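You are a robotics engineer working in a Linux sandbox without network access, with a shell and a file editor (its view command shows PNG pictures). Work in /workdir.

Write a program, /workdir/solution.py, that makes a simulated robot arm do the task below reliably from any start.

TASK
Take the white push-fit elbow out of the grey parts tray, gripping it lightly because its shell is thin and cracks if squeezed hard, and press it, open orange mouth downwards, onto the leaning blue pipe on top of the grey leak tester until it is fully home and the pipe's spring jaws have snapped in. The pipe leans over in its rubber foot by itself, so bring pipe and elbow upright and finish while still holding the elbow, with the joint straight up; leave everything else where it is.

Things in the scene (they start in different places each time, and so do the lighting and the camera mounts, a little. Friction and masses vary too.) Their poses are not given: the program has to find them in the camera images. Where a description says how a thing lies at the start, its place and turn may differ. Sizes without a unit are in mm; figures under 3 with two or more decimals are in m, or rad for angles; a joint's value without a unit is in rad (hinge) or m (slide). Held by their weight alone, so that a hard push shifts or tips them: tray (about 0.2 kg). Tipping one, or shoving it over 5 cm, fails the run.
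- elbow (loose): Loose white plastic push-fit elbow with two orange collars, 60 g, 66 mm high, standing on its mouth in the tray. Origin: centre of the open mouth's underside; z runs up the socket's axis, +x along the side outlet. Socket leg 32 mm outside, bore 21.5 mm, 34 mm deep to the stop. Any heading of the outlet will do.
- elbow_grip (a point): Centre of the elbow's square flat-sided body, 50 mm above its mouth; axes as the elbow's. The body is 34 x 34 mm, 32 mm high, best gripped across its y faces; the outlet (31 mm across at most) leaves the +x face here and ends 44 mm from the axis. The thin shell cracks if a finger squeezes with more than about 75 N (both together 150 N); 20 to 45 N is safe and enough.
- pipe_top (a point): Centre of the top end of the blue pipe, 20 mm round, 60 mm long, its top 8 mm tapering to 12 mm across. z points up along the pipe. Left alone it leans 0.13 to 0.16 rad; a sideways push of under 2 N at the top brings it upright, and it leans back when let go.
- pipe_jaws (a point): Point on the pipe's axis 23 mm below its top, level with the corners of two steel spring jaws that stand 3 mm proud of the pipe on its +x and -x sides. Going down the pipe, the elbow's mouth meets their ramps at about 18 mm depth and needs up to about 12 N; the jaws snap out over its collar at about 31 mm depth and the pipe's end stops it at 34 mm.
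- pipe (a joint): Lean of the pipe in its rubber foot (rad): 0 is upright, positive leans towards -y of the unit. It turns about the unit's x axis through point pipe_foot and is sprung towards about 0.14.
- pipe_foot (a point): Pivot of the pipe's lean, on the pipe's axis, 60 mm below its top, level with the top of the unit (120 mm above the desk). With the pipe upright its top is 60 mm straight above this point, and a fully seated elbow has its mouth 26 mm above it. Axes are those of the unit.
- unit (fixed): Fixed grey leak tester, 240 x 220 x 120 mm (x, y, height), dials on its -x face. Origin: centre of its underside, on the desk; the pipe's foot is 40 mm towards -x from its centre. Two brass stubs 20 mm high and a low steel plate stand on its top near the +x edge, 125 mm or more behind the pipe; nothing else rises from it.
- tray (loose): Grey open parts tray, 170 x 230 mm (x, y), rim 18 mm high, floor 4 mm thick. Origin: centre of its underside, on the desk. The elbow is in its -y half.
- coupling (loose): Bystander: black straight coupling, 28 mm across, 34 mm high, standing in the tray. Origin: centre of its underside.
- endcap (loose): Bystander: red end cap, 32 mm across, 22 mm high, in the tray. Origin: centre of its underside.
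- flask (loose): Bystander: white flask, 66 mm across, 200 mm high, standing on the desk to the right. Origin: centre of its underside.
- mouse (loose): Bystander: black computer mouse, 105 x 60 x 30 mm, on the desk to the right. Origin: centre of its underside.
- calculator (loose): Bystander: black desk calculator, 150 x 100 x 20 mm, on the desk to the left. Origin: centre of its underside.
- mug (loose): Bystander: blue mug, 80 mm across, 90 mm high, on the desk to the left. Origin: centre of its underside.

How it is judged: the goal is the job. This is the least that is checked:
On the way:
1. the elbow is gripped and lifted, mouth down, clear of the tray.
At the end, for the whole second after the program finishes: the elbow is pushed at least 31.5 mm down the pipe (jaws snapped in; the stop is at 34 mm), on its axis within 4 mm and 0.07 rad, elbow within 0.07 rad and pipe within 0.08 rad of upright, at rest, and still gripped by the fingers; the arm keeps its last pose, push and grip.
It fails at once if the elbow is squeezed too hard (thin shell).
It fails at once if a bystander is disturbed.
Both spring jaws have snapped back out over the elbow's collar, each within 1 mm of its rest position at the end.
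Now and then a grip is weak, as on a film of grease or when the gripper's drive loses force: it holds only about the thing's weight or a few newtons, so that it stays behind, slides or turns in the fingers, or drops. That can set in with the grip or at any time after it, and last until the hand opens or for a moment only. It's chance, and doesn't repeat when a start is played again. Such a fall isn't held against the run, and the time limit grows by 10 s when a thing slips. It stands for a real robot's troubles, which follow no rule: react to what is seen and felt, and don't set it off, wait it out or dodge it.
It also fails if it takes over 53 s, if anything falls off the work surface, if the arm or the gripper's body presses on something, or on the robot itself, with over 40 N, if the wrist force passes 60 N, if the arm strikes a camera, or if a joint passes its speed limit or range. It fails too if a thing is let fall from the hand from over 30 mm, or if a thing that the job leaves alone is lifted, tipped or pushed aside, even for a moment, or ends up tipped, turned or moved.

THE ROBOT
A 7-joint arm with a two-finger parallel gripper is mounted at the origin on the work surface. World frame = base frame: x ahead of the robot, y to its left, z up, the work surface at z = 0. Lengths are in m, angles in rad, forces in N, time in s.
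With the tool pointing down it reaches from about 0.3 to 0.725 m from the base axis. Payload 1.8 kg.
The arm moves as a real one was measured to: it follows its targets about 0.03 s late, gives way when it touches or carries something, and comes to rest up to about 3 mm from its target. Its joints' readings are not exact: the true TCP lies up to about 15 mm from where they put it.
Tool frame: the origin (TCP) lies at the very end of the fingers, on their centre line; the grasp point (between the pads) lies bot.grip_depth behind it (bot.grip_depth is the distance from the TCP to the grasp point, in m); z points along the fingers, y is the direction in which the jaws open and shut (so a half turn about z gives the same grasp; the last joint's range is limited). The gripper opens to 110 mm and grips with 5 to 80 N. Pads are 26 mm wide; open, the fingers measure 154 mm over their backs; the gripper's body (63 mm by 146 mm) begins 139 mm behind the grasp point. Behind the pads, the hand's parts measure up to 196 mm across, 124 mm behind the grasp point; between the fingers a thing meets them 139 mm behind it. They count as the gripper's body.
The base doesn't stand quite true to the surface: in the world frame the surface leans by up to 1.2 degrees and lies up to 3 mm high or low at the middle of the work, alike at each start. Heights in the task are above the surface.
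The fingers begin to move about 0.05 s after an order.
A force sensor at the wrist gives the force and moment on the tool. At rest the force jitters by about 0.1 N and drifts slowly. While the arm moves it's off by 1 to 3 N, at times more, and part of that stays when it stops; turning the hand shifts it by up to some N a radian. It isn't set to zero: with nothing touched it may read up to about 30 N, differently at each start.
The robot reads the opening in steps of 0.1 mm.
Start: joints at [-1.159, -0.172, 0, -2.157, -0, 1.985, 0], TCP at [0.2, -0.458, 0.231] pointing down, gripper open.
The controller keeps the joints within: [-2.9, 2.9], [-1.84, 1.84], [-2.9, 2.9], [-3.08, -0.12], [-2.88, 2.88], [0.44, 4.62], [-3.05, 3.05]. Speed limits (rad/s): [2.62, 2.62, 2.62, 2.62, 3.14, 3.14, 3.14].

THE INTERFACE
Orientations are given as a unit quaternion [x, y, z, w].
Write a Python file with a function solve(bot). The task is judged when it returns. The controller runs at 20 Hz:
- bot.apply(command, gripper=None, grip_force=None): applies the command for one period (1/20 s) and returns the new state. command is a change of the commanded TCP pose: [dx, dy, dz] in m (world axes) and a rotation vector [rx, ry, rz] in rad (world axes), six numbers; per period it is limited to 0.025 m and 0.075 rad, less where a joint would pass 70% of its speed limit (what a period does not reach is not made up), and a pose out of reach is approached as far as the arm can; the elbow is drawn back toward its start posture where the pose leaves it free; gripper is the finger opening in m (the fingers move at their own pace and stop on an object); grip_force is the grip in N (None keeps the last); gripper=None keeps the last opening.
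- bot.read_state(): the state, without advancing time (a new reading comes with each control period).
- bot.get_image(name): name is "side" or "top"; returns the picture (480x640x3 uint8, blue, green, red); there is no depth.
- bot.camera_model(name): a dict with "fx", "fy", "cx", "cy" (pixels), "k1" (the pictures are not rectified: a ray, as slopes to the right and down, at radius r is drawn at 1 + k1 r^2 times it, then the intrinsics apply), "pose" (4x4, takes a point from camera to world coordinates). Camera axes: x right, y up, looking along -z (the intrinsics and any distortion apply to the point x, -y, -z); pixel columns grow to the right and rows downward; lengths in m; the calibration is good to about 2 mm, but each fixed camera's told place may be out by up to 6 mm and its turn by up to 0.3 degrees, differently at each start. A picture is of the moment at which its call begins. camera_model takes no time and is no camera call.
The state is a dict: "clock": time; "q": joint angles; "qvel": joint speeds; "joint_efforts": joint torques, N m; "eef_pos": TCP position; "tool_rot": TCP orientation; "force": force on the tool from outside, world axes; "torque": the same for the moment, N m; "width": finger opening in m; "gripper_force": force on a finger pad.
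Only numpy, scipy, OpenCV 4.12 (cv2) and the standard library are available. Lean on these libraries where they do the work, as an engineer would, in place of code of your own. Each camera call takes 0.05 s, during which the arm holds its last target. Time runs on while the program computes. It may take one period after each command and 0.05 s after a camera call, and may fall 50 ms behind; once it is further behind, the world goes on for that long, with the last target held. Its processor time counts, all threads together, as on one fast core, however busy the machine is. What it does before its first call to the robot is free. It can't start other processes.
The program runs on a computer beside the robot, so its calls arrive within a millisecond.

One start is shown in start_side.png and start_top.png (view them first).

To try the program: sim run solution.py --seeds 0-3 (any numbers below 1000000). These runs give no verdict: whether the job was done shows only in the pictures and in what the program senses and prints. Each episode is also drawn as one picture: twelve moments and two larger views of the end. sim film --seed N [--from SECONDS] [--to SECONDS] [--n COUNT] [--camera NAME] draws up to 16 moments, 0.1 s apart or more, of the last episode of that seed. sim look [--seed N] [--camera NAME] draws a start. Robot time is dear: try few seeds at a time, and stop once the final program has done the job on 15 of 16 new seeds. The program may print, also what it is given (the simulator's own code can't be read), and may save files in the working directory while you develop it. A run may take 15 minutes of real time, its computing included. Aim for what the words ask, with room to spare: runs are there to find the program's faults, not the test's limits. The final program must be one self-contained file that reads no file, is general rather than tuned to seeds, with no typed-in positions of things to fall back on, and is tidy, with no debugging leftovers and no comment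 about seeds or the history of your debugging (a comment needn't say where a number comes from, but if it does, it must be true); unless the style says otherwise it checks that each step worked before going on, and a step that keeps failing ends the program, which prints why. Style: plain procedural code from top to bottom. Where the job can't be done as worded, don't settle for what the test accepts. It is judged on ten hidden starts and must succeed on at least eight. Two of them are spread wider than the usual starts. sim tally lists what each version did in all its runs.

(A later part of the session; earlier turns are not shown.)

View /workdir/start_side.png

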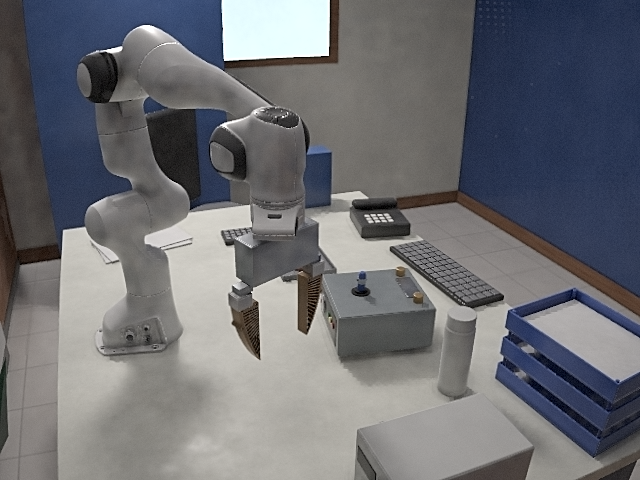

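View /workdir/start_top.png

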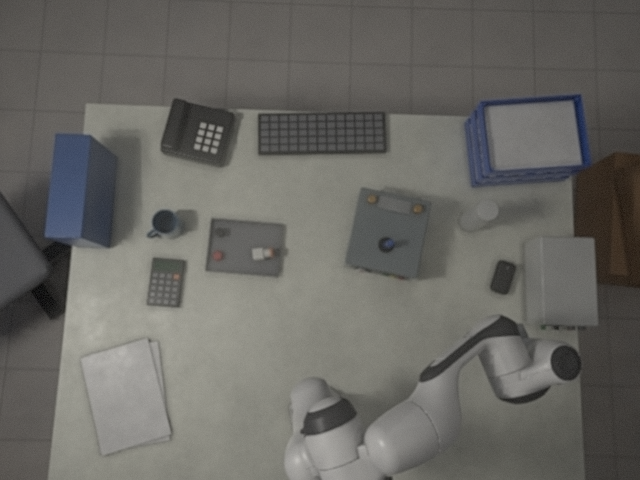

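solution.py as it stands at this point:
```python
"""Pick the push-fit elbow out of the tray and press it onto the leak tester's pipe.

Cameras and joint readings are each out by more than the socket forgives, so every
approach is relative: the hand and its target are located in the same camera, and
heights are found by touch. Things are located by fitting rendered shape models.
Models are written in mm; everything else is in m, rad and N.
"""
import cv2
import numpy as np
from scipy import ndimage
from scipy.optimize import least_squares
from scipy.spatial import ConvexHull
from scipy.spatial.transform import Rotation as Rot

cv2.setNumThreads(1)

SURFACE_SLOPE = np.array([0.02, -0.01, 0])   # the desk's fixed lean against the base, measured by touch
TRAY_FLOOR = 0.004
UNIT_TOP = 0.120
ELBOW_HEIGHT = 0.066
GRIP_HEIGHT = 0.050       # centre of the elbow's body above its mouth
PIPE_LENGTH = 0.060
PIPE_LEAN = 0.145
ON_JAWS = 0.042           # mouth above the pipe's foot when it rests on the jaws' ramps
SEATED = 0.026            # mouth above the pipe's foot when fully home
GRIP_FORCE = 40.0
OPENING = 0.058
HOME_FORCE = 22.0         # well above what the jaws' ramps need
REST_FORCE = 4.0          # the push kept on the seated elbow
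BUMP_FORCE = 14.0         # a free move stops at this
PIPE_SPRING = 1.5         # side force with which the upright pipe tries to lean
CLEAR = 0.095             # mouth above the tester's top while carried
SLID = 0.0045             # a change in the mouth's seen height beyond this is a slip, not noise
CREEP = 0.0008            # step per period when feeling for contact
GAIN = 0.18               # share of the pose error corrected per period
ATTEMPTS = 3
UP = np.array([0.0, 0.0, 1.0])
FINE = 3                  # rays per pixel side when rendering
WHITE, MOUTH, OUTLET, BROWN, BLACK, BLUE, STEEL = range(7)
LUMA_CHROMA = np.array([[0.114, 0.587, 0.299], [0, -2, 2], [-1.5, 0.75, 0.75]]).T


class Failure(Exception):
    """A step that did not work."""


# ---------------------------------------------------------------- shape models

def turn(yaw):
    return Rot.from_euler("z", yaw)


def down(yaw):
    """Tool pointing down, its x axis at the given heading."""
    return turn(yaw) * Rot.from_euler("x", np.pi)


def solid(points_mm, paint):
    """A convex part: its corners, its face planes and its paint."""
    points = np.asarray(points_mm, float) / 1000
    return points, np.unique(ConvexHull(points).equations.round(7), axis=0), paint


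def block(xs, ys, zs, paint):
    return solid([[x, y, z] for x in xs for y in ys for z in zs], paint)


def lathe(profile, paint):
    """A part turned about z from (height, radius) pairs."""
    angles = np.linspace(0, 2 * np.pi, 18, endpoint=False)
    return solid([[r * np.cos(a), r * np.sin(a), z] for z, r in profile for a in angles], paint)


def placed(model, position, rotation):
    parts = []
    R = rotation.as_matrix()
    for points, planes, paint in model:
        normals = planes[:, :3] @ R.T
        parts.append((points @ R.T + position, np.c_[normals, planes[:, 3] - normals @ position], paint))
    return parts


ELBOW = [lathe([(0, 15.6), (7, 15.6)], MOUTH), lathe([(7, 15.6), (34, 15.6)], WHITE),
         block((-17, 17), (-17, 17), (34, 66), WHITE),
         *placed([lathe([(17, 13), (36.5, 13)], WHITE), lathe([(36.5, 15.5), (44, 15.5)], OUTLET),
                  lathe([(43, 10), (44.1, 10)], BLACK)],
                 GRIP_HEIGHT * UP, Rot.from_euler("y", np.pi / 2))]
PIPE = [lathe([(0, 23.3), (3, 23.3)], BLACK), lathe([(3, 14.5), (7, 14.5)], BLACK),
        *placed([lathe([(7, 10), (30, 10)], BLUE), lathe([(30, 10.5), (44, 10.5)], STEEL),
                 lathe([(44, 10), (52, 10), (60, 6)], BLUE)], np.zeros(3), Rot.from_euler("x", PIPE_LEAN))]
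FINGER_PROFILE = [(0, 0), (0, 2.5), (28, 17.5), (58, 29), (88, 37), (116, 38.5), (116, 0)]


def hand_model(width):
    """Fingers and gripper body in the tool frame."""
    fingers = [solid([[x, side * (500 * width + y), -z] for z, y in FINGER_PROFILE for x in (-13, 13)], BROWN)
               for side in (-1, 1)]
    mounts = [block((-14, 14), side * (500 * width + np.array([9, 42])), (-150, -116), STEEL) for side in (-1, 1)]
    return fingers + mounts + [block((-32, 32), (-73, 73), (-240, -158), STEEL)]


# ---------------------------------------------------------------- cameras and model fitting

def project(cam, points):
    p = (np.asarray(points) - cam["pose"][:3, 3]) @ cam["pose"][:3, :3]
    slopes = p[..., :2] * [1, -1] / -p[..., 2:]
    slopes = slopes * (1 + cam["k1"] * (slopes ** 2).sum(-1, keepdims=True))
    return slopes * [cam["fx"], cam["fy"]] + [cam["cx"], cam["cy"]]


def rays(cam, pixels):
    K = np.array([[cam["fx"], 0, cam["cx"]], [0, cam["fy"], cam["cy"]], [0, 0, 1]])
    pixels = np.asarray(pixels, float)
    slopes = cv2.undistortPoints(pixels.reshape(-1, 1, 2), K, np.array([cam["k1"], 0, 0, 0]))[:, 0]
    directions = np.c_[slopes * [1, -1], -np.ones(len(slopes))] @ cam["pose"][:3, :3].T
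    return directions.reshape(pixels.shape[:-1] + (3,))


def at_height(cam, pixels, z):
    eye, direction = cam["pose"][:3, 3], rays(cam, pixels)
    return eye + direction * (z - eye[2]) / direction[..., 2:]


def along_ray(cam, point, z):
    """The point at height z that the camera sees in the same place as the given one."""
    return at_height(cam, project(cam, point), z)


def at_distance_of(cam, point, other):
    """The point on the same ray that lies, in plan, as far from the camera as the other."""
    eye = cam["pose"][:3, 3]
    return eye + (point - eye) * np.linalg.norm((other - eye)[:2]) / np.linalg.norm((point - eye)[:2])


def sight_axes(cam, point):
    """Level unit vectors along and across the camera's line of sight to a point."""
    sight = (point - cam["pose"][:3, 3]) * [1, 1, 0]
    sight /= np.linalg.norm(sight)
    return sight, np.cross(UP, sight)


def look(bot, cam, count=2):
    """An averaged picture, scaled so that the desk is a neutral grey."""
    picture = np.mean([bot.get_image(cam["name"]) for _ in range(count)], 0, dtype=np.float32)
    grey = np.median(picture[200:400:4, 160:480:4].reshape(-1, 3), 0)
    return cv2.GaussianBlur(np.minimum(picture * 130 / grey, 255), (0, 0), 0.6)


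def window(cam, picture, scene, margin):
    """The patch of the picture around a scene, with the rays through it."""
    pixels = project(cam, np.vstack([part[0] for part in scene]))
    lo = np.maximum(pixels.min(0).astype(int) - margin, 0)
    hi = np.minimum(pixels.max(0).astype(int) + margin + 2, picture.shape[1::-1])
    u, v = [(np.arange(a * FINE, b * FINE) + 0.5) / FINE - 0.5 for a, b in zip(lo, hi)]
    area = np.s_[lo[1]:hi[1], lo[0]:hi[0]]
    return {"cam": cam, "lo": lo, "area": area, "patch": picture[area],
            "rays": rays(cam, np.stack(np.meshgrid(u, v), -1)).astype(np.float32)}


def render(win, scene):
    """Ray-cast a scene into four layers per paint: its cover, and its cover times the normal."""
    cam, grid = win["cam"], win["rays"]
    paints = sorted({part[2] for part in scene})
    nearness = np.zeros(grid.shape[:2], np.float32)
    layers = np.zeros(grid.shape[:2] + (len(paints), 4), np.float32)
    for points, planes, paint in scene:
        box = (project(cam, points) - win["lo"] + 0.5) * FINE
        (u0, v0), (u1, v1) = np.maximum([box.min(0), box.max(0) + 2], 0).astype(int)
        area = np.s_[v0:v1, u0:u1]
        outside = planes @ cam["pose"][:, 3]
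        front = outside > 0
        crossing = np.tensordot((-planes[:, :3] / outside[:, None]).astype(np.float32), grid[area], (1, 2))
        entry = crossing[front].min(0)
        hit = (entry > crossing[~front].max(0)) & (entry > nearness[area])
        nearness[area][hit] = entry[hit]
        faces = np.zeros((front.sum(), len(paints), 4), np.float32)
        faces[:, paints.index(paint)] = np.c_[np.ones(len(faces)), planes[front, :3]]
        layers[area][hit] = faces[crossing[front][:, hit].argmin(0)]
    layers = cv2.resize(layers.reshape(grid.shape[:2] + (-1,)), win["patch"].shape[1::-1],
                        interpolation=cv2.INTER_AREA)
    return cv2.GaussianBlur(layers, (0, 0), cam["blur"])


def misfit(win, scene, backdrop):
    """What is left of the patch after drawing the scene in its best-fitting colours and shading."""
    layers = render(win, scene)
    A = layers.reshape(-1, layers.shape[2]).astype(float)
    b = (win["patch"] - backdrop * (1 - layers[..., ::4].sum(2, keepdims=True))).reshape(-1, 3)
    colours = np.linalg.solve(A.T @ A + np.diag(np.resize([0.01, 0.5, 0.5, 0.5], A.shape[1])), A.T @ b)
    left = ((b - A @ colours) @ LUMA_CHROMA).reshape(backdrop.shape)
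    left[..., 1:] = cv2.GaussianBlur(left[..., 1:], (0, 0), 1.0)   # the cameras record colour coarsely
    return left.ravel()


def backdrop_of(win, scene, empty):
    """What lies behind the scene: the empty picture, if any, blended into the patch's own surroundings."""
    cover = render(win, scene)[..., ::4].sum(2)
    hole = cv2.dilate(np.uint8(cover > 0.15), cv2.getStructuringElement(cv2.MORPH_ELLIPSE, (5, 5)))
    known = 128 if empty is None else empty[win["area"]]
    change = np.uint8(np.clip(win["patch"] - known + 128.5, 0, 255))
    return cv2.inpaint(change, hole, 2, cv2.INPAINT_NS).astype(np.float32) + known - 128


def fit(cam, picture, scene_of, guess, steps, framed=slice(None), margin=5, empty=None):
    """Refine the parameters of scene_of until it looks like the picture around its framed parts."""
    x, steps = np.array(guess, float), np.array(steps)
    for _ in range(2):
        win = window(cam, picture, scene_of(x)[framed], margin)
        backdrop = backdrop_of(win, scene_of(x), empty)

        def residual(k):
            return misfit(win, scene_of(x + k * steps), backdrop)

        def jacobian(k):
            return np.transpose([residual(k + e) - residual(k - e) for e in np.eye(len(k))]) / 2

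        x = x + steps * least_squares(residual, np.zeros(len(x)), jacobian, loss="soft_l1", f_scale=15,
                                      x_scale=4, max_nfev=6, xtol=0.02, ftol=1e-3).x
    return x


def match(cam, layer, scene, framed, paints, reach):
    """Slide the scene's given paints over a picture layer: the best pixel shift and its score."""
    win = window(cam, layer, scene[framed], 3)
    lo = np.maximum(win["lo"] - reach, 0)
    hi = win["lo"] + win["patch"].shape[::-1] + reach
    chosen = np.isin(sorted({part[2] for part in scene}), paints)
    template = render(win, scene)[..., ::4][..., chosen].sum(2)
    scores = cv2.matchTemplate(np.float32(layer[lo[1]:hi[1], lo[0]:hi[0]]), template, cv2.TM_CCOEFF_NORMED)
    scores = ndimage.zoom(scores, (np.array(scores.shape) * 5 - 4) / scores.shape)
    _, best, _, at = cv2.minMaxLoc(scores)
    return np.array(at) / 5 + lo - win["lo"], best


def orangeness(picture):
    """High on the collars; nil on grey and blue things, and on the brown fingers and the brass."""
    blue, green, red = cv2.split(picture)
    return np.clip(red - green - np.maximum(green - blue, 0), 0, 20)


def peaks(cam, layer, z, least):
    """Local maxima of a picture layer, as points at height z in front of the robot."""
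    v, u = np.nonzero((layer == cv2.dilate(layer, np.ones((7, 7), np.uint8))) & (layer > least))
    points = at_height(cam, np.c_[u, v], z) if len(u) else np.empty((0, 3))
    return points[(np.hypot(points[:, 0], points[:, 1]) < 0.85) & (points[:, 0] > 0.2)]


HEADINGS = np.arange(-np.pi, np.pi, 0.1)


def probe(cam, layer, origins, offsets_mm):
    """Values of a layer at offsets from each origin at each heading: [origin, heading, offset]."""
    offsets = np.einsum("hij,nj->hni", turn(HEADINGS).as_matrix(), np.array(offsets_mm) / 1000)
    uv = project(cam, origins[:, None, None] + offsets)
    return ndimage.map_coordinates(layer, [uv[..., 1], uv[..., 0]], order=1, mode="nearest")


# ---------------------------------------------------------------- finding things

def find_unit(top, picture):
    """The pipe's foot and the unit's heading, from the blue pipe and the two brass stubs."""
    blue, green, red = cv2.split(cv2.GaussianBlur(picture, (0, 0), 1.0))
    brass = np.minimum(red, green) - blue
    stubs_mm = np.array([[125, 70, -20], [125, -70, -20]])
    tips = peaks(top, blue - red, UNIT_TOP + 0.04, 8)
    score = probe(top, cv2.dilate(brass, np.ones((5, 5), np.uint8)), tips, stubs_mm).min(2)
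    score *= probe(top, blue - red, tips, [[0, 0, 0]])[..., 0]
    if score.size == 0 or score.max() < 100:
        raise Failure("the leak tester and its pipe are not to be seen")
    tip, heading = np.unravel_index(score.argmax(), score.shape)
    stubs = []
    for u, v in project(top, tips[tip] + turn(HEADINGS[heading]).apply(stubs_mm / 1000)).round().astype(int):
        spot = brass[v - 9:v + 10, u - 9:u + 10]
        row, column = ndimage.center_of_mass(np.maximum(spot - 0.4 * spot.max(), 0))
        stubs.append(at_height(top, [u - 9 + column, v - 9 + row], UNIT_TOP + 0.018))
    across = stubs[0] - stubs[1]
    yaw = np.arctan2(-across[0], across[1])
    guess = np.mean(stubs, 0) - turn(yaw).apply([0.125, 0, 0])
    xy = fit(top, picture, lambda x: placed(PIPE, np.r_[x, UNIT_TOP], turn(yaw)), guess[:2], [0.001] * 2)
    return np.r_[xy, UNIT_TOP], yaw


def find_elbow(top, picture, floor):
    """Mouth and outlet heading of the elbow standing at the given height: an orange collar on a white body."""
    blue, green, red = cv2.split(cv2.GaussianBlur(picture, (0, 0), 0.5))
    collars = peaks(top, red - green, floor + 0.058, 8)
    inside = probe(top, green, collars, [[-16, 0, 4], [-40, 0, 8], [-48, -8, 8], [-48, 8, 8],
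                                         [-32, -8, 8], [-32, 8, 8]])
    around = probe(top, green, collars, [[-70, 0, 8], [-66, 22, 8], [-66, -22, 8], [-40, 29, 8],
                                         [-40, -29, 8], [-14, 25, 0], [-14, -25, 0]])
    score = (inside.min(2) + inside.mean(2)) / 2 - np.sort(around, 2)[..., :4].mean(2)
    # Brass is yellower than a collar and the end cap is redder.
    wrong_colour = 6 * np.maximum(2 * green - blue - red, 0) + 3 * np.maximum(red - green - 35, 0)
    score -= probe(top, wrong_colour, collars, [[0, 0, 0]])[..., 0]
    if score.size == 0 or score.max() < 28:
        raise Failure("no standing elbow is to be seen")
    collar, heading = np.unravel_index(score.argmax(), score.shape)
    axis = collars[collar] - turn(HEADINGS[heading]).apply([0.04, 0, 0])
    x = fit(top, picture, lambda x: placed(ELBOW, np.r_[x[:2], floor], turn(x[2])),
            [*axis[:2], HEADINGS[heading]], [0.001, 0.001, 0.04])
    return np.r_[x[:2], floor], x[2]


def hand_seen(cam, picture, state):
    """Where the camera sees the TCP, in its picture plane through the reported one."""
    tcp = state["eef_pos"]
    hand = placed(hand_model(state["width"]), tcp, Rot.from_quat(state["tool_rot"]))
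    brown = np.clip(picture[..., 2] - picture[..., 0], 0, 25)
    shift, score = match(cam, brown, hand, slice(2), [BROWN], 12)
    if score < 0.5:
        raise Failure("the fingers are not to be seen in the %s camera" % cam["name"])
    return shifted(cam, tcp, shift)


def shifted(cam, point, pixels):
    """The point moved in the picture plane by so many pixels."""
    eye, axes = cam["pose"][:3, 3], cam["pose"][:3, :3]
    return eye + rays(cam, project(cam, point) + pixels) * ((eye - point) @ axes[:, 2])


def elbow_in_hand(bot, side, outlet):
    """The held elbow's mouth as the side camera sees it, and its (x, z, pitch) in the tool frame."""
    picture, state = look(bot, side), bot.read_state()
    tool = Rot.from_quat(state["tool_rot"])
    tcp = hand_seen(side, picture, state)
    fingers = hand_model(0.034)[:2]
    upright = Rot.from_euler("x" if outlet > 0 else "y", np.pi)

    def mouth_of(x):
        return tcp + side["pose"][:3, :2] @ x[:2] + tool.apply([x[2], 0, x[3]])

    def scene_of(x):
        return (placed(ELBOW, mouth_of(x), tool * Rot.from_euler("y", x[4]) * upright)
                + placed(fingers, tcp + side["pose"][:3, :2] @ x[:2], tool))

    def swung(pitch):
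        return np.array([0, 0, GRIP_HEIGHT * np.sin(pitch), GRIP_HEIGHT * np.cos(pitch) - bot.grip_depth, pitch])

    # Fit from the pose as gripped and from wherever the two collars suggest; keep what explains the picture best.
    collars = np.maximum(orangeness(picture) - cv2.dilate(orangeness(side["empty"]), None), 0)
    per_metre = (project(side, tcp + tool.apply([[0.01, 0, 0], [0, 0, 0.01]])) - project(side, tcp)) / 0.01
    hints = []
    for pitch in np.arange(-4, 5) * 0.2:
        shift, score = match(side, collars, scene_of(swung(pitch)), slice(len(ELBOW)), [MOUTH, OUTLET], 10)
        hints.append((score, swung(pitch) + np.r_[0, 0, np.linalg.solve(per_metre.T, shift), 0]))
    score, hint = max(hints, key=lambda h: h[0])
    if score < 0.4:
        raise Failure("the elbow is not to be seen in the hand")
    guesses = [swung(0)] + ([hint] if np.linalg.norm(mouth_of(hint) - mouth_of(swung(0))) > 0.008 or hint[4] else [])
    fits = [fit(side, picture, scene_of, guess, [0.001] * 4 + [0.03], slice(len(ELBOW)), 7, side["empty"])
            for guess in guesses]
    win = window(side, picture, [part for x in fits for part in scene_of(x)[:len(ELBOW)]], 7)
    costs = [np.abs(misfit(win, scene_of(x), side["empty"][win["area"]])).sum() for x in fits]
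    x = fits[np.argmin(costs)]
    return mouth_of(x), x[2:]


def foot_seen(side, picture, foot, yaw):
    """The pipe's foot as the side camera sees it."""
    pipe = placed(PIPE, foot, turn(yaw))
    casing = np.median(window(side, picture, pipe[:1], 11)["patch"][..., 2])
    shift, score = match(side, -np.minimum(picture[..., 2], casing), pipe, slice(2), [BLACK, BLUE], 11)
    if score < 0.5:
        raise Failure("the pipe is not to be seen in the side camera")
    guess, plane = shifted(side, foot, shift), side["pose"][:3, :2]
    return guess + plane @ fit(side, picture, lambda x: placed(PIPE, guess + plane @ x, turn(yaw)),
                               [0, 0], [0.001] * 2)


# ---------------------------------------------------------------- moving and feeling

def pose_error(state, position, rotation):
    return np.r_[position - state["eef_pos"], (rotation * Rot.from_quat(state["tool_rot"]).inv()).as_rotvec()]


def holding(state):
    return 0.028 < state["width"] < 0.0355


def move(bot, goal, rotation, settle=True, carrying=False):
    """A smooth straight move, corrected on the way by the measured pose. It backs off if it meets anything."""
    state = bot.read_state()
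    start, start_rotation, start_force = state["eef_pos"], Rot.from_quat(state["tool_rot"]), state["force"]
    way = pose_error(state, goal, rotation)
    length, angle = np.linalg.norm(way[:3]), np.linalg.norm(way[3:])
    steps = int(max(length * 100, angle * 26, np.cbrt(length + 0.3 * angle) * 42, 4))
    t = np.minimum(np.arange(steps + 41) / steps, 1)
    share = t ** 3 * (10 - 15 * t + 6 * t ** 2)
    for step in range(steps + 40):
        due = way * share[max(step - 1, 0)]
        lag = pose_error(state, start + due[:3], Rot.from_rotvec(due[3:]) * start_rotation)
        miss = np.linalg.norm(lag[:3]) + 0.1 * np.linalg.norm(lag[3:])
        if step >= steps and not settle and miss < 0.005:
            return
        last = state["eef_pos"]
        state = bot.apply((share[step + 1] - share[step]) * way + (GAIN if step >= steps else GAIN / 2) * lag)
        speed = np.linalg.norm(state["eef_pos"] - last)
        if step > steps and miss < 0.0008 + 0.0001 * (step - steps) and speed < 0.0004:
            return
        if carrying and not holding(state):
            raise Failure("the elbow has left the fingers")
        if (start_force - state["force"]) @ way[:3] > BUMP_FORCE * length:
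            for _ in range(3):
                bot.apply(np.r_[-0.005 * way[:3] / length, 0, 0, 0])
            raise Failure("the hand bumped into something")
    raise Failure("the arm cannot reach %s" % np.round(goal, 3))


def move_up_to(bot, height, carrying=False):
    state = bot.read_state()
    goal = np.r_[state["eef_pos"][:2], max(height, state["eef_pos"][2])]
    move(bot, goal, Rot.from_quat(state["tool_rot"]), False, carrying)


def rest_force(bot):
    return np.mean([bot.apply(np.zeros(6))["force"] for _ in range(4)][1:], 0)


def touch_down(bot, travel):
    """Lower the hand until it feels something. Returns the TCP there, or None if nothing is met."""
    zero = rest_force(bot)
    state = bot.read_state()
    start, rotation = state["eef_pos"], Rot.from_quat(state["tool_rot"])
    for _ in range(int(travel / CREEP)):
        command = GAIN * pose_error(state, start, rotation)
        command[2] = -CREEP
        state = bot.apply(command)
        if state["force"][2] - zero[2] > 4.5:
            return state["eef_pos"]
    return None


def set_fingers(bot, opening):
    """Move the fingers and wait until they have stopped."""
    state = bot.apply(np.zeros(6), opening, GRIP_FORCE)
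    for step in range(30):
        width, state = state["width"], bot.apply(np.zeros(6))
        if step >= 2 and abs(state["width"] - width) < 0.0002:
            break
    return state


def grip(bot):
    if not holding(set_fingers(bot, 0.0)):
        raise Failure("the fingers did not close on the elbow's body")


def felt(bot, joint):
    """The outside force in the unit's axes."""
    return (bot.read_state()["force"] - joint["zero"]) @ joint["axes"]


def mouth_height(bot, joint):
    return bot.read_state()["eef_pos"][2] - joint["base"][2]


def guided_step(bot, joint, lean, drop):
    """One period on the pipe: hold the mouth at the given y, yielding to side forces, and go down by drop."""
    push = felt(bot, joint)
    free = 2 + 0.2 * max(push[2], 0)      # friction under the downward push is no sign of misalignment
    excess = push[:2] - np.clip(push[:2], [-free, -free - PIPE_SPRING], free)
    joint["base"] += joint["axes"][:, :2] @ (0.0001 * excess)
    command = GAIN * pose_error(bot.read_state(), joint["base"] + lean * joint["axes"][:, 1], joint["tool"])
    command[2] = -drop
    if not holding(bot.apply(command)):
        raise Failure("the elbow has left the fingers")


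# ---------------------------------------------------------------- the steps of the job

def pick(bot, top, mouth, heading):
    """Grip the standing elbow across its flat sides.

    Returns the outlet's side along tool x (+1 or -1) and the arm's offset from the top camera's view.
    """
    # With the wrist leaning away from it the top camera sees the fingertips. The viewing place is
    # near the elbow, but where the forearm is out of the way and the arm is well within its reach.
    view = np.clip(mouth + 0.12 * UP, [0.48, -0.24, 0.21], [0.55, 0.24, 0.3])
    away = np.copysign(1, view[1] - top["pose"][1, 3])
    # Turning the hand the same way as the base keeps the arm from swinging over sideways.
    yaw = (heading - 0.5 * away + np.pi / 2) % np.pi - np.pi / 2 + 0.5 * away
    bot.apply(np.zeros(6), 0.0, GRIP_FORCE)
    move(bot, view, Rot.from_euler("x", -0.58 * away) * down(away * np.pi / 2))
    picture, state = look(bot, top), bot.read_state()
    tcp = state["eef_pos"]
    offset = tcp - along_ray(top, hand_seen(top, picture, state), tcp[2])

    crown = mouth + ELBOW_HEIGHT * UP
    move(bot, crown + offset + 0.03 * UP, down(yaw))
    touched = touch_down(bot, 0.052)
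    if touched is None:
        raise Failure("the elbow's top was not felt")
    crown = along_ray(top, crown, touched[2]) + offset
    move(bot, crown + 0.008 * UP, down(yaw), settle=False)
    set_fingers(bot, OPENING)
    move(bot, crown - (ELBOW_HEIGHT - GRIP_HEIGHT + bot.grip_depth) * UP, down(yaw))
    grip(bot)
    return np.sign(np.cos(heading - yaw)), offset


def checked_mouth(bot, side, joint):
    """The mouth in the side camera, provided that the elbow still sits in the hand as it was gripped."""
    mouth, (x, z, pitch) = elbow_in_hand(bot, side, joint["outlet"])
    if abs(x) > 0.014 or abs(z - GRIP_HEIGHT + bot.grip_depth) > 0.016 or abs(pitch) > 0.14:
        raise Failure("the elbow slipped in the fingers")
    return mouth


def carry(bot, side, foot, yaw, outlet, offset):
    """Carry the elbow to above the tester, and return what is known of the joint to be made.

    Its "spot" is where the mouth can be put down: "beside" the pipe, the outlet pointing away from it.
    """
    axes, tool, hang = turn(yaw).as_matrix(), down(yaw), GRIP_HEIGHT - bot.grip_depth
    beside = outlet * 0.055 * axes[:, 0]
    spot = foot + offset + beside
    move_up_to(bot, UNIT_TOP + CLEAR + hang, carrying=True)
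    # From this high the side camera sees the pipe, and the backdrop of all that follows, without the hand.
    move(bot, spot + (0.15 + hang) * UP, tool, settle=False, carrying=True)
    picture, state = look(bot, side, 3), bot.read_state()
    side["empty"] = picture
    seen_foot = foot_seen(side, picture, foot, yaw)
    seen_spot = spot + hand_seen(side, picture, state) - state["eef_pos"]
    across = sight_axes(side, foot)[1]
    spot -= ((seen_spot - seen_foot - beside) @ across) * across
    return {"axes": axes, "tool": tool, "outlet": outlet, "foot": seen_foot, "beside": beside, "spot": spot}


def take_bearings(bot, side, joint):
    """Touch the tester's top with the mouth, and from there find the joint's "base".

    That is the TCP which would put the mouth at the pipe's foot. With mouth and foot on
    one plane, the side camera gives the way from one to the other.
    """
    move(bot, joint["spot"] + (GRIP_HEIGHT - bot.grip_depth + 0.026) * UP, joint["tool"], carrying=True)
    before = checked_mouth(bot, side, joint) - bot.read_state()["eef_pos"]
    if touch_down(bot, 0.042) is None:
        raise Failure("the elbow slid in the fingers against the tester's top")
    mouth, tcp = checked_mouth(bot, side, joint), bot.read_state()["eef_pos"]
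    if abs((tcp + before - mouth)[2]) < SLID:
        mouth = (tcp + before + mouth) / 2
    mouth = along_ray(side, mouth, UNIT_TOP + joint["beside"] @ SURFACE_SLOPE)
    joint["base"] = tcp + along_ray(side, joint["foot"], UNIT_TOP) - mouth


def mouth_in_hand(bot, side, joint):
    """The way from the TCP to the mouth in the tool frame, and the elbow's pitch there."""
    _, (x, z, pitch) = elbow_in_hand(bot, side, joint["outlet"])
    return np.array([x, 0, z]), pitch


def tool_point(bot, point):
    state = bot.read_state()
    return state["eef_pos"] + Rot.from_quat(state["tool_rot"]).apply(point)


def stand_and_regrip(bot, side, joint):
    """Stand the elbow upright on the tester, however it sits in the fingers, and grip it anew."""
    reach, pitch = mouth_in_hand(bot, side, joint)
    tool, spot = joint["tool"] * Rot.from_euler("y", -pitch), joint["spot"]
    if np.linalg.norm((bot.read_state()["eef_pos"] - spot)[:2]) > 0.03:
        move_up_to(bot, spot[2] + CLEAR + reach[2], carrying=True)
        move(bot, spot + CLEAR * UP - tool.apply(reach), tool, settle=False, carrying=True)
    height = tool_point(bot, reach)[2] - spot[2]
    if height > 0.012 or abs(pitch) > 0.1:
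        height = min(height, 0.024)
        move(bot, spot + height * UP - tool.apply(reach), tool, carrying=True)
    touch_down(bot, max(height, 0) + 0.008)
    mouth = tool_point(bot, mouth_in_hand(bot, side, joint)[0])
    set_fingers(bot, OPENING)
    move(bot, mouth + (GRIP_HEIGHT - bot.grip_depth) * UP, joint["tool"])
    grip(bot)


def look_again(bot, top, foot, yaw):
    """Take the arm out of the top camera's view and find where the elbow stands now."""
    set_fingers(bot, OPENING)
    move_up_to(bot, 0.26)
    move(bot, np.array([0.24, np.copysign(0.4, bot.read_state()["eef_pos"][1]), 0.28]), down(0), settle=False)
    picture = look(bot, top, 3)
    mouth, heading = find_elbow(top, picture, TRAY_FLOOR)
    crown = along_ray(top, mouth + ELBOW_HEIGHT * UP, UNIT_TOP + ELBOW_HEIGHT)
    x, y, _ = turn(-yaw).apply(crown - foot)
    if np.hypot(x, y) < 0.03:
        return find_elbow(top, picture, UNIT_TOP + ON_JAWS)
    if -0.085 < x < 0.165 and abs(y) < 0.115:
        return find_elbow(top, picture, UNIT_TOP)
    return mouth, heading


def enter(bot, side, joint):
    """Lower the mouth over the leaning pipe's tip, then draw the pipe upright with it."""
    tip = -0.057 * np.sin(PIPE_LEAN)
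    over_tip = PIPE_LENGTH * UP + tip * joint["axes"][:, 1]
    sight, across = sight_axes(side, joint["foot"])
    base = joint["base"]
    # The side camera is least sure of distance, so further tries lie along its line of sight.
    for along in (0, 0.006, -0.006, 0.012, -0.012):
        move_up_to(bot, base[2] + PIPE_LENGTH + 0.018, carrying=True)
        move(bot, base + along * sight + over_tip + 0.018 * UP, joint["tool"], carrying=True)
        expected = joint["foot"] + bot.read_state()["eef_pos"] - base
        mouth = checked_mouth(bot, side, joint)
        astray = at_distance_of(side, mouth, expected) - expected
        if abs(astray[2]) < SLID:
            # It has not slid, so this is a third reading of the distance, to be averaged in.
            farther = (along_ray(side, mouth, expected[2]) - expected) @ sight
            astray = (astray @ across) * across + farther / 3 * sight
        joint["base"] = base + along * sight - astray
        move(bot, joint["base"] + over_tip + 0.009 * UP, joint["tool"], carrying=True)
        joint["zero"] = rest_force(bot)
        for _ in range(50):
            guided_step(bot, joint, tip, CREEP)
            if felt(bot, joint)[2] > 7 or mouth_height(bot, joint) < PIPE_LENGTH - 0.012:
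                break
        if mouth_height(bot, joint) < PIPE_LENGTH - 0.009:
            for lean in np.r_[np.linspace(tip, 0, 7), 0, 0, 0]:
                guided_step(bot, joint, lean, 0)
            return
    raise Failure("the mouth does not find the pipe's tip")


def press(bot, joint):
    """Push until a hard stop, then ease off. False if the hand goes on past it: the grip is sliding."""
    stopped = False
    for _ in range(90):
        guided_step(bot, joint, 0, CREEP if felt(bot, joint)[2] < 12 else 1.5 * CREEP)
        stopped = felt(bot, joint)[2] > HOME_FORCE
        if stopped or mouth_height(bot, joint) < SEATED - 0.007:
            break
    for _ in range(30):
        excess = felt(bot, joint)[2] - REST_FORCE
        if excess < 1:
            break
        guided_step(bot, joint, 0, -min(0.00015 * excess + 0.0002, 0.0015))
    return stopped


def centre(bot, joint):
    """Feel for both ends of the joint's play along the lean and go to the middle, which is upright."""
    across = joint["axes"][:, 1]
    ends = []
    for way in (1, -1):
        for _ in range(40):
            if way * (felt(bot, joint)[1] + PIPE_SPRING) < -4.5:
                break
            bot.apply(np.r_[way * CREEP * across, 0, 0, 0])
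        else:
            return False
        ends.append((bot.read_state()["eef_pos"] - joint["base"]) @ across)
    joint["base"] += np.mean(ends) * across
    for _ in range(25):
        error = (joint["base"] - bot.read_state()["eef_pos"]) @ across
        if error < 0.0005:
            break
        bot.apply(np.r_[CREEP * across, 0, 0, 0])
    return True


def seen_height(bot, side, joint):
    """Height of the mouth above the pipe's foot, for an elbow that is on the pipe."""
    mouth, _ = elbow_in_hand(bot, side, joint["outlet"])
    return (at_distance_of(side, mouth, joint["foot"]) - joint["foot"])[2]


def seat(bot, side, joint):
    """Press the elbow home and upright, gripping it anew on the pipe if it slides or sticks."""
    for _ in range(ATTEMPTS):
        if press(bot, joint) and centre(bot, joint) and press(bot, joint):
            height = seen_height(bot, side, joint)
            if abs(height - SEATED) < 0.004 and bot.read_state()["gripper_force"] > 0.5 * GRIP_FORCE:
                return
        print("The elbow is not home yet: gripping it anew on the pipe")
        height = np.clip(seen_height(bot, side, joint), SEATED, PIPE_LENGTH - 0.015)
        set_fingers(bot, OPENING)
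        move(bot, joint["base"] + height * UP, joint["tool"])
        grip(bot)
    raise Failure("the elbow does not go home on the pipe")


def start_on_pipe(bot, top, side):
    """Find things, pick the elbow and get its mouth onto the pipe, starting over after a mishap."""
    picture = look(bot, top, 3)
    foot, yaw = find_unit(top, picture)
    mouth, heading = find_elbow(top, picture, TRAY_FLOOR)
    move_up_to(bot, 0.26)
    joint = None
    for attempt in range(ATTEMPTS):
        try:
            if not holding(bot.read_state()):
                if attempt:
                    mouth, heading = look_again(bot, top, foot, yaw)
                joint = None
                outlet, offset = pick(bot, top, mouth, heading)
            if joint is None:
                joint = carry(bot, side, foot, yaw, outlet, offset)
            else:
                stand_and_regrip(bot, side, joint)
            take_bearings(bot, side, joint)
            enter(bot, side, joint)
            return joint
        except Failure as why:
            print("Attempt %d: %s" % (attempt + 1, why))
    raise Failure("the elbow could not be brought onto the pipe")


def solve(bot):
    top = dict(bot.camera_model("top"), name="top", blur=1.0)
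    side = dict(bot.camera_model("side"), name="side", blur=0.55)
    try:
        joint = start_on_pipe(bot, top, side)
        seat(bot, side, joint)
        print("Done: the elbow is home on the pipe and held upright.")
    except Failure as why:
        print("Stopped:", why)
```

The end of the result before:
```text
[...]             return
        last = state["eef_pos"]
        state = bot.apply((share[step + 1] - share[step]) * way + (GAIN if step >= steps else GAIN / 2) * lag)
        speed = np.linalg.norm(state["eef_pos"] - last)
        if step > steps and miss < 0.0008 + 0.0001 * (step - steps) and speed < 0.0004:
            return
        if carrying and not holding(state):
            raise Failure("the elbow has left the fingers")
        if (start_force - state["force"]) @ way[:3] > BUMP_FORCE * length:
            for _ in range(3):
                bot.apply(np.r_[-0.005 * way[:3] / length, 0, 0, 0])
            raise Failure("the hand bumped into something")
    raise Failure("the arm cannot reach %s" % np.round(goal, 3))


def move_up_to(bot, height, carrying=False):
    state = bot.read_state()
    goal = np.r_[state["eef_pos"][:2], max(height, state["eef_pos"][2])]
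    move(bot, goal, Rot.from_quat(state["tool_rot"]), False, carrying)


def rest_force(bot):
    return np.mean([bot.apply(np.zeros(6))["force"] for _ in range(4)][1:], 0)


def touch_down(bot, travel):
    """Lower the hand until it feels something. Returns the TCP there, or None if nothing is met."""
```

```bash
cd /workdir; python3 - <<'E'
s=open('solution.py').read()
def R(a,b,n=1):
    global s
    assert a in s,a
    s=s.replace(a,b)
R('''HEADINGS = np.arange(-np.pi, np.pi, 0.1)


''','')
R("FINE = 3 ","HEADINGS = np.arange(-np.pi, np.pi, 0.1)\nFINE = 3 ")
R('''    guesses = [swung(0)] + ([hint] if np.linalg.norm(mouth_of(hint) - mouth_of(swung(0))) > 0.008 or hint[4] else [])
''','''    guesses = [swung(0)]
    if hint[4] != 0 or np.linalg.norm(mouth_of(hint) - mouth_of(swung(0))) > 0.008:
        guesses.append(hint)
''')
R('''        if state["force"][2] - zero[2] > 4.5:
''','''        # A real contact is still felt when the hand pauses.
        if state["force"][2] - zero[2] > 4.5 and bot.apply(np.zeros(6))["force"][2] - zero[2] > 3:
''')
R('''# ---------------------------------------------------------------- the steps of the job

''','''# ---------------------------------------------------------------- the steps of the job

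''')
R('''def tool_point(bot, point):
''','''def tool_point(bot, point):
    """A point of the tool frame in the world."""
''')
R('''def mouth_height(bot, joint):
''','''def mouth_height(bot, joint):
    """Height of the mouth above the pipe's foot, going by the arm's readings."""
''')
open('solution.py','w').write(s)
E
sim run solution.py --seeds 200-207 | grep -v "printed:"
```

```text
seed 200: ran (31.35 s, 1.0 s of it while the program computed)
  peaks (forces smoothed over 0.04 s; joint_speed as a share of its limit): {'wrist_N': 22.4, 'joint_speed': 0.33}
    Done: the elbow is home on the pipe and held upright.
seed 201: ran (31.05 s, 1.7 s of it while the program computed)
  peaks (forces smoothed over 0.04 s; joint_speed as a share of its limit): {'wrist_N': 21.83, 'joint_speed': 0.26}
    Done: the elbow is home on the pipe and held upright.
seed 202: ran (30.94 s, 1.44 s of it while the program computed)
  peaks (forces smoothed over 0.04 s; joint_speed as a share of its limit): {'wrist_N': 21.16, 'joint_speed': 0.33}
    Done: the elbow is home on the pipe and held upright.
seed 203: ran (32.05 s, 1.5 s of it while the program computed)
  peaks (forces smoothed over 0.04 s; joint_speed as a share of its limit): {'wrist_N': 21.88, 'joint_speed': 0.37}
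    Done: the elbow is home on the pipe and held upright.
seed 204: ran (32.71 s, 1.11 s of it while the program computed)
  peaks (forces smoothed over 0.04 s; joint_speed as a share of its limit): {'wrist_N': 22.04, 'joint_speed': 0.37}
    Done: the elbow is home on the pipe and held upright.
seed 205: ran (31.66 s, 1.16 s of it while the program computed)
  peaks (forces smoothed over 0.04 s; joint_speed as a share of its limit): {'wrist_N': 21.58, 'joint_speed': 0.32}
    Done: the elbow is home on the pipe and held upright.
seed 206: ran (44.23 s, 1.38 s of it while the program computed)
  peaks (forces smoothed over 0.04 s; joint_speed as a share of its limit): {'wrist_N': 21.31, 'joint_speed': 0.52}
    Attempt 1: the elbow has left the fingers
    Done: the elbow is home on the pipe and held upright.
seed 207: ran (32.43 s, 2.23 s of it while the program computed)
  peaks (forces smoothed over 0.04 s; joint_speed as a share of its limit): {'wrist_N': 21.97, 'joint_speed': 0.33}
    Done: the elbow is home on the pipe and held upright.
seed 200 drawn, picture: /workdir/pics/film_57_200.png
seed 201 drawn, picture: /workdir/pics/film_57_201.png
seed 202 drawn, picture: /workdir/pics/film_57_202.png
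seed 203 drawn, picture: /workdir/pics/film_57_203.png
seed 204 drawn, picture: /workdir/pics/film_57_204.png
seed 205 drawn, picture: /workdir/pics/film_57_205.png
seed 206 drawn, picture: /workdir/pics/film_57_206.png
seed 207 drawn, picture: /workdir/pics/film_57_207.png
8 run
```

```bash
cd /workdir; sim run solution.py --seeds 208-215 | grep -v "printed:\|drawn"; sim tally | tail -8; python3 - <<'E'
import cv2,glob,numpy as np
T=[]
for s in range(200,216):
    im=cv2.imread(sorted(glob.glob(f'pics/film_*_{s}.png'))[-1])[675:,600:]
    t=cv2.resize(im[130:330,230:430],None,fx=2,fy=2,interpolation=cv2.INTER_CUBIC);cv2.putText(t,str(s),(5,25),0,.8,(0,255,255),2);T.append(t)
cv2.imwrite('z0.png',np.vstack([np.hstack(T[i:i+4]) for i in range(0,16,4)]))
E
```

View /workdir/z0.png

View /workdir/pics/film_57_206.png

```text
seed 208: ran (31.39 s, 2.04 s of it while the program computed)
  peaks (forces smoothed over 0.04 s; joint_speed as a share of its limit): {'wrist_N': 23.36, 'joint_speed': 0.31}
    Done: the elbow is home on the pipe and held upright.
seed 209: ran (28.69 s, 0.74 s of it while the program computed)
  peaks (forces smoothed over 0.04 s; joint_speed as a share of its limit): {'wrist_N': 22.61, 'joint_speed': 0.25}
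    Done: the elbow is home on the pipe and held upright.
seed 210: ran (28.96 s, 1.11 s of it while the program computed)
  peaks (forces smoothed over 0.04 s; joint_speed as a share of its limit): {'wrist_N': 23.28, 'joint_speed': 0.25}
    Done: the elbow is home on the pipe and held upright.
seed 211: ran (31.04 s, 1.49 s of it while the program computed)
  peaks (forces smoothed over 0.04 s; joint_speed as a share of its limit): {'wrist_N': 22.88, 'joint_speed': 0.36}
    Done: the elbow is home on the pipe and held upright.
seed 212: ran (28.71 s, 0.96 s of it while the program computed)
  peaks (forces smoothed over 0.04 s; joint_speed as a share of its limit): {'wrist_N': 22.38, 'joint_speed': 0.25}
    Done: the elbow is home on the pipe and held upright.
seed 213: ran (29.77 s, 0.97 s of it while the program computed)
  peaks (forces smoothed over 0.04 s; joint_speed as a share of its limit): {'wrist_N': 21.99, 'joint_speed': 0.24}
    Done: the elbow is home on the pipe and held upright.
seed 214: ran (43.04 s, 1.24 s of it while the program computed)
  peaks (forces smoothed over 0.04 s; joint_speed as a share of its limit): {'wrist_N': 22.26, 'joint_speed': 0.49}
    Attempt 1: the elbow has left the fingers
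    Done: the elbow is home on the pipe and held upright.
seed 215: ran (30.99 s, 1.29 s of it while the program computed)
  peaks (forces smoothed over 0.04 s; joint_speed as a share of its limit): {'wrist_N': 21.5, 'joint_speed': 0.29}
    Done: the elbow is home on the pipe and held upright.
8 run
version 17, devswing.py: 1 runs, on seeds 25; peak wrist force 6 N, highest fall 0 mm, largest shift of a thing to be left alone 0 mm
version 18, devtouch.py: 1 runs, on seeds 21; peak wrist force 22 N, highest fall 0 mm, largest shift of a thing to be left alone 0 mm
version 19, devswing.py: 1 runs, on seeds 22; peak wrist force 23 N, highest fall 0 mm, largest shift of a thing to be left alone 0 mm
version 20, devonpipe.py: 1 runs, on seeds 24; peak wrist force 23 N, highest fall 1 mm, largest shift of a thing to be left alone 0 mm
version 21, devswing.py: 1 runs, on seeds 25; peak wrist force 22 N, highest fall 0 mm, largest shift of a thing to be left alone 0 mm
version 22, devtouch.py: 1 runs, on seeds 21; peak wrist force 23 N, highest fall 0 mm, largest shift of a thing to be left alone 0 mm
version 23, dev.py: 8 runs, on seeds 100-107; peak wrist force 23 N, highest fall 0 mm, largest shift of a thing to be left alone 0 mm
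version 24, solution.py as it stands: 16 runs, on seeds 200-215; peak wrist force 23 N, highest fall 0 mm, largest shift of a thing to be left alone 0 mm
```

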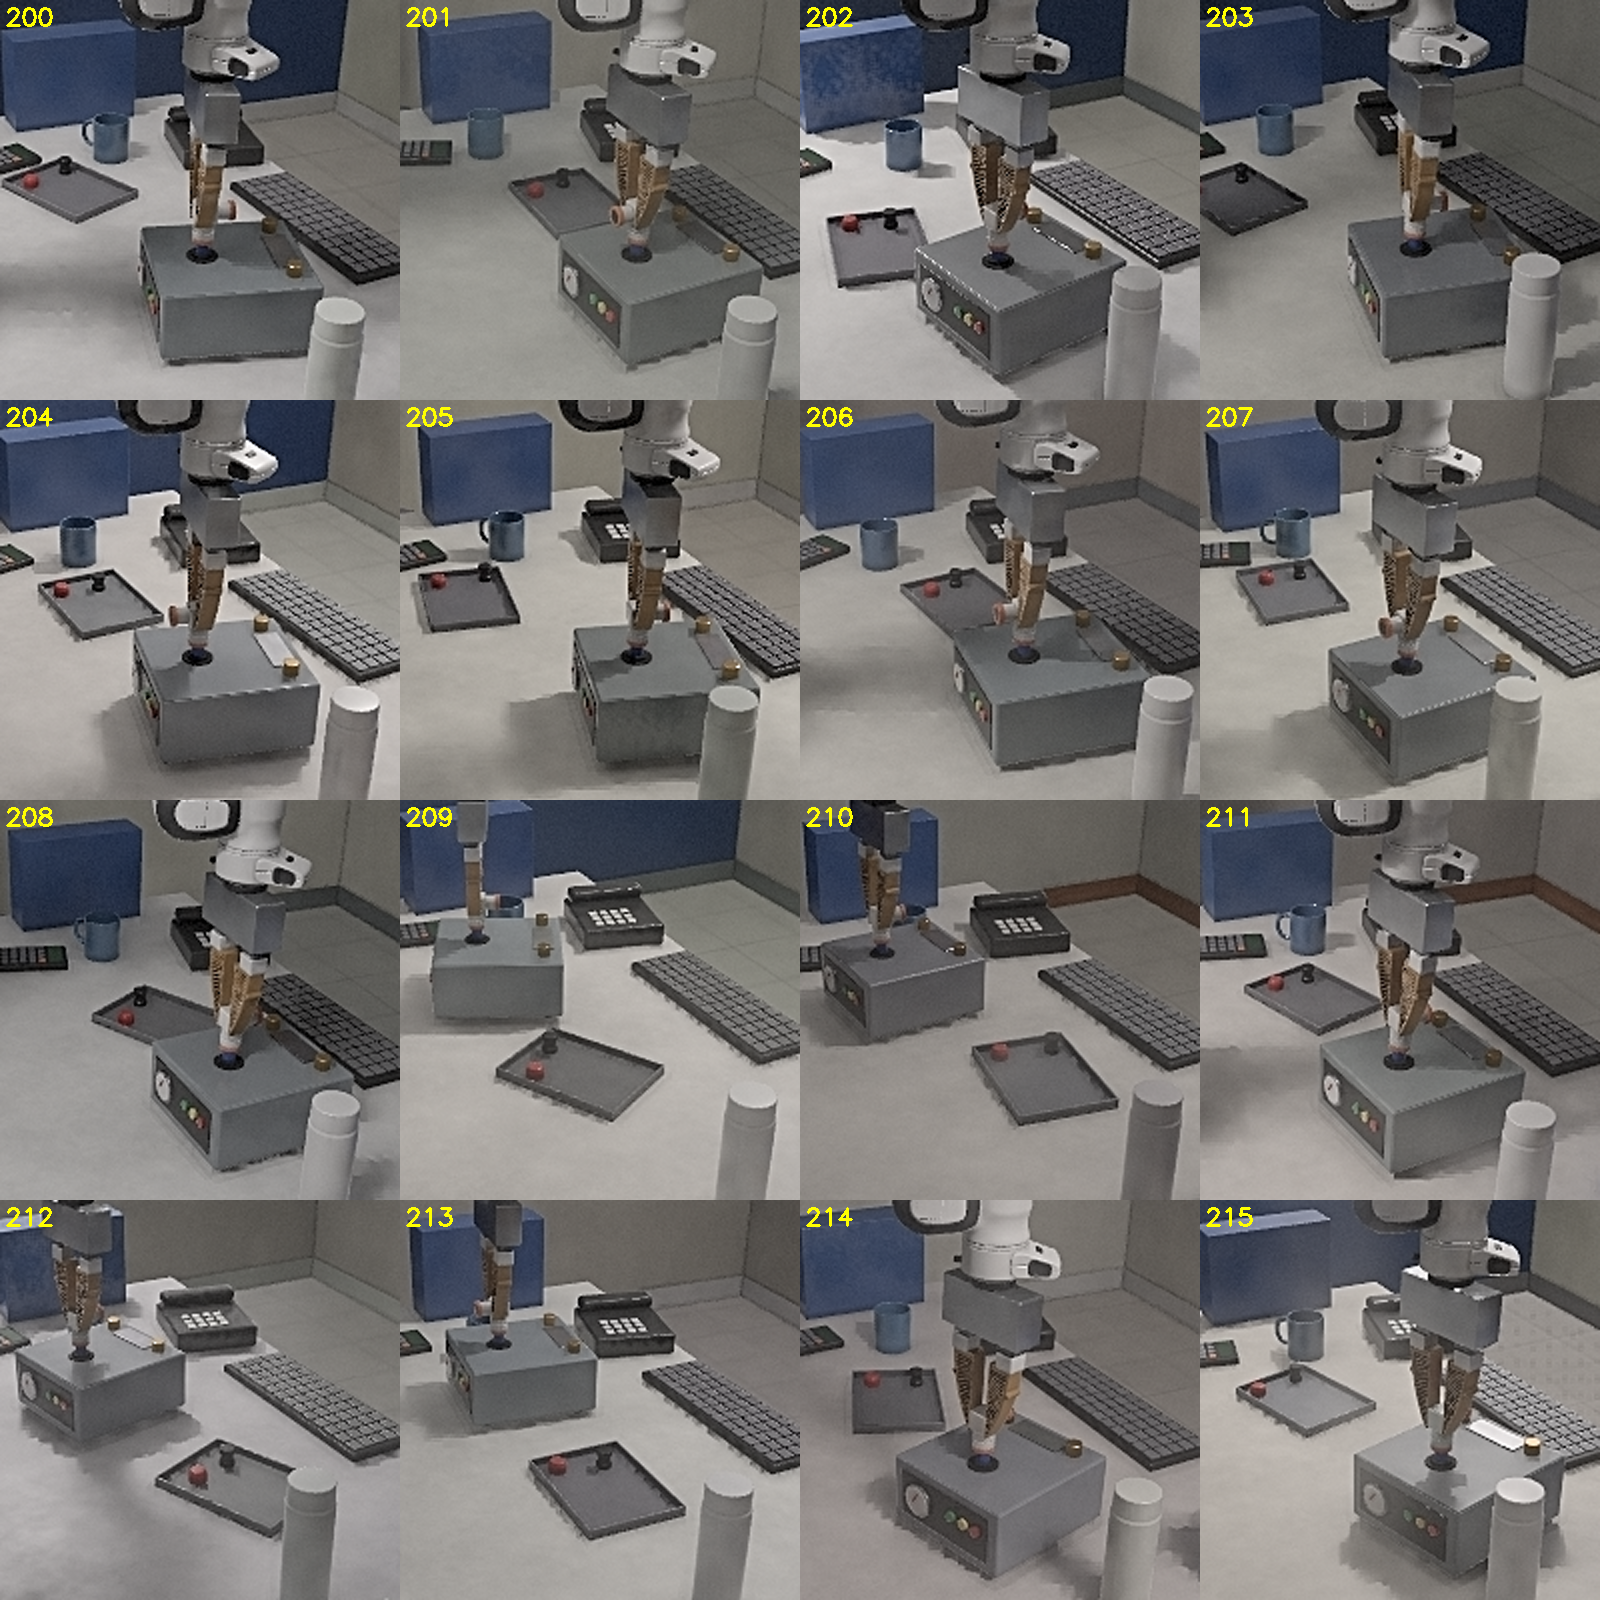

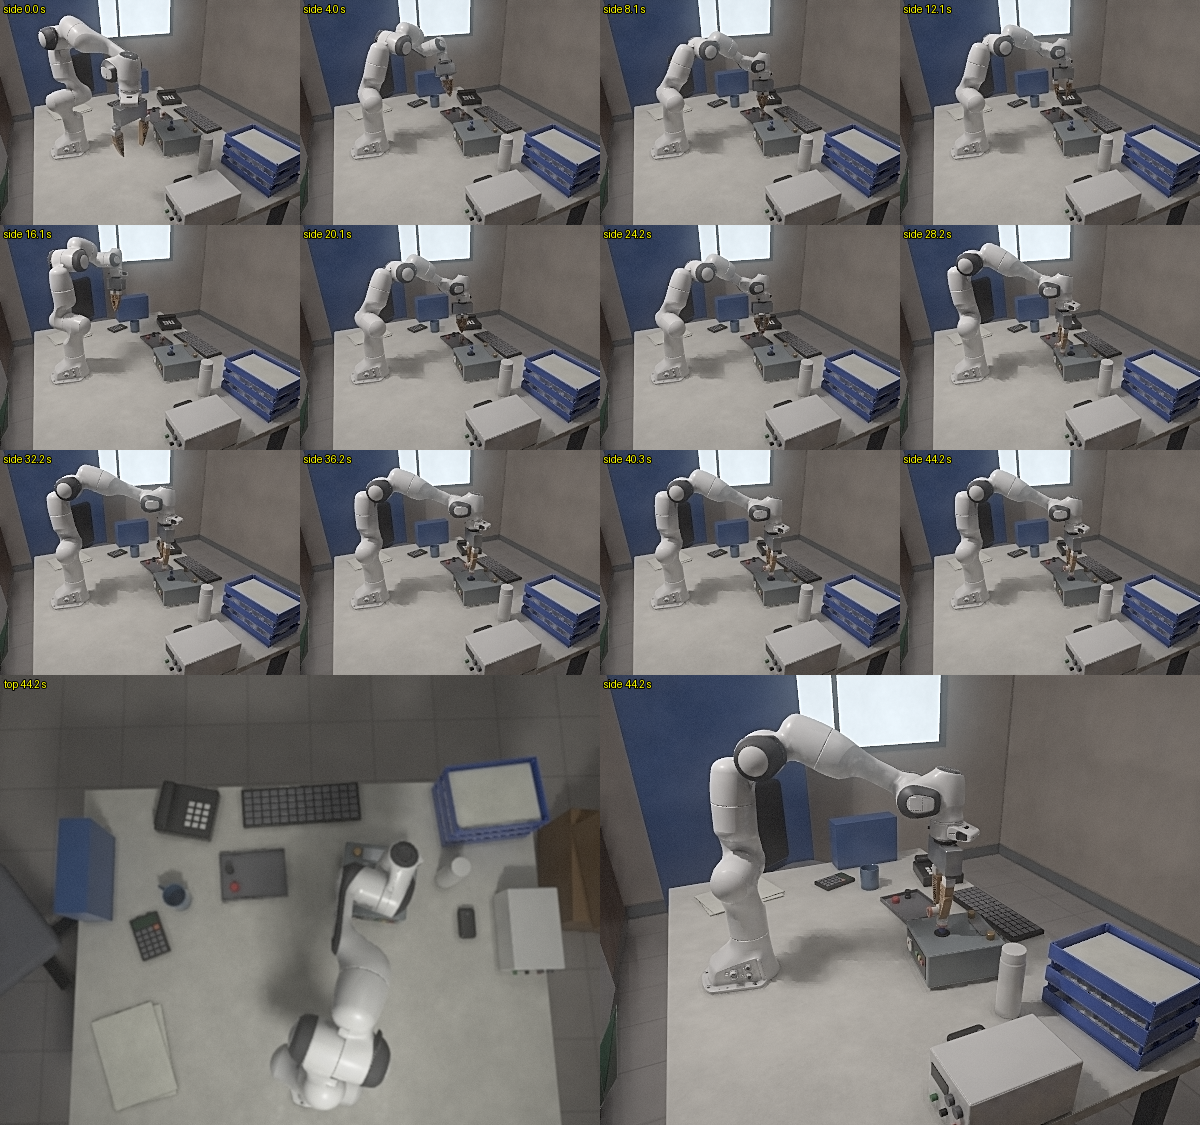

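```bash
cd /workdir; grep -n "print\|open(\|seed\|dbg" solution.py; wc -l solution.py; sim tally | cut -c1-170
```

```text
675:        print("The elbow is not home yet: gripping it anew on the pipe")
705:            print("Attempt %d: %s" % (attempt + 1, why))
715:        print("Done: the elbow is home on the pipe and held upright.")
717:        print("Stopped:", why)
717 solution.py
versions 1-12: 31 runs
version 13, devmiss.py: 1 runs, on seeds 23; peak wrist force 22 N, highest fall 0 mm, largest shift of a thing to be left alone 0 mm
version 14, devtouch.py: 1 runs, on seeds 21; peak wrist force 6 N, highest fall 0 mm, largest shift of a thing to be left alone 0 mm
version 15, devswing.py: 1 runs, on seeds 22; peak wrist force 6 N, highest fall 0 mm, largest shift of a thing to be left alone 0 mm
version 16, devonpipe.py: 1 runs, on seeds 24; peak wrist force 21 N, highest fall 0 mm, largest shift of a thing to be left alone 0 mm
version 17, devswing.py: 1 runs, on seeds 25; peak wrist force 6 N, highest fall 0 mm, largest shift of a thing to be left alone 0 mm
version 18, devtouch.py: 1 runs, on seeds 21; peak wrist force 22 N, highest fall 0 mm, largest shift of a thing to be left alone 0 mm
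version 19, devswing.py: 1 runs, on seeds 22; peak wrist force 23 N, highest fall 0 mm, largest shift of a thing to be left alone 0 mm
version 20, devonpipe.py: 1 runs, on seeds 24; peak wrist force 23 N, highest fall 1 mm, largest shift of a thing to be left alone 0 mm
version 21, devswing.py: 1 runs, on seeds 25; peak wrist force 22 N, highest fall 0 mm, largest shift of a thing to be left alone 0 mm
version 22, devtouch.py: 1 runs, on seeds 21; peak wrist force 23 N, highest fall 0 mm, largest shift of a thing to be left alone 0 mm
version 23, dev.py: 8 runs, on seeds 100-107; peak wrist force 23 N, highest fall 0 mm, largest shift of a thing to be left alone 0 mm
version 24, solution.py as it stands: 16 runs, on seeds 200-215; peak wrist force 23 N, highest fall 0 mm, largest shift of a thing to be left alone 0 mm
```

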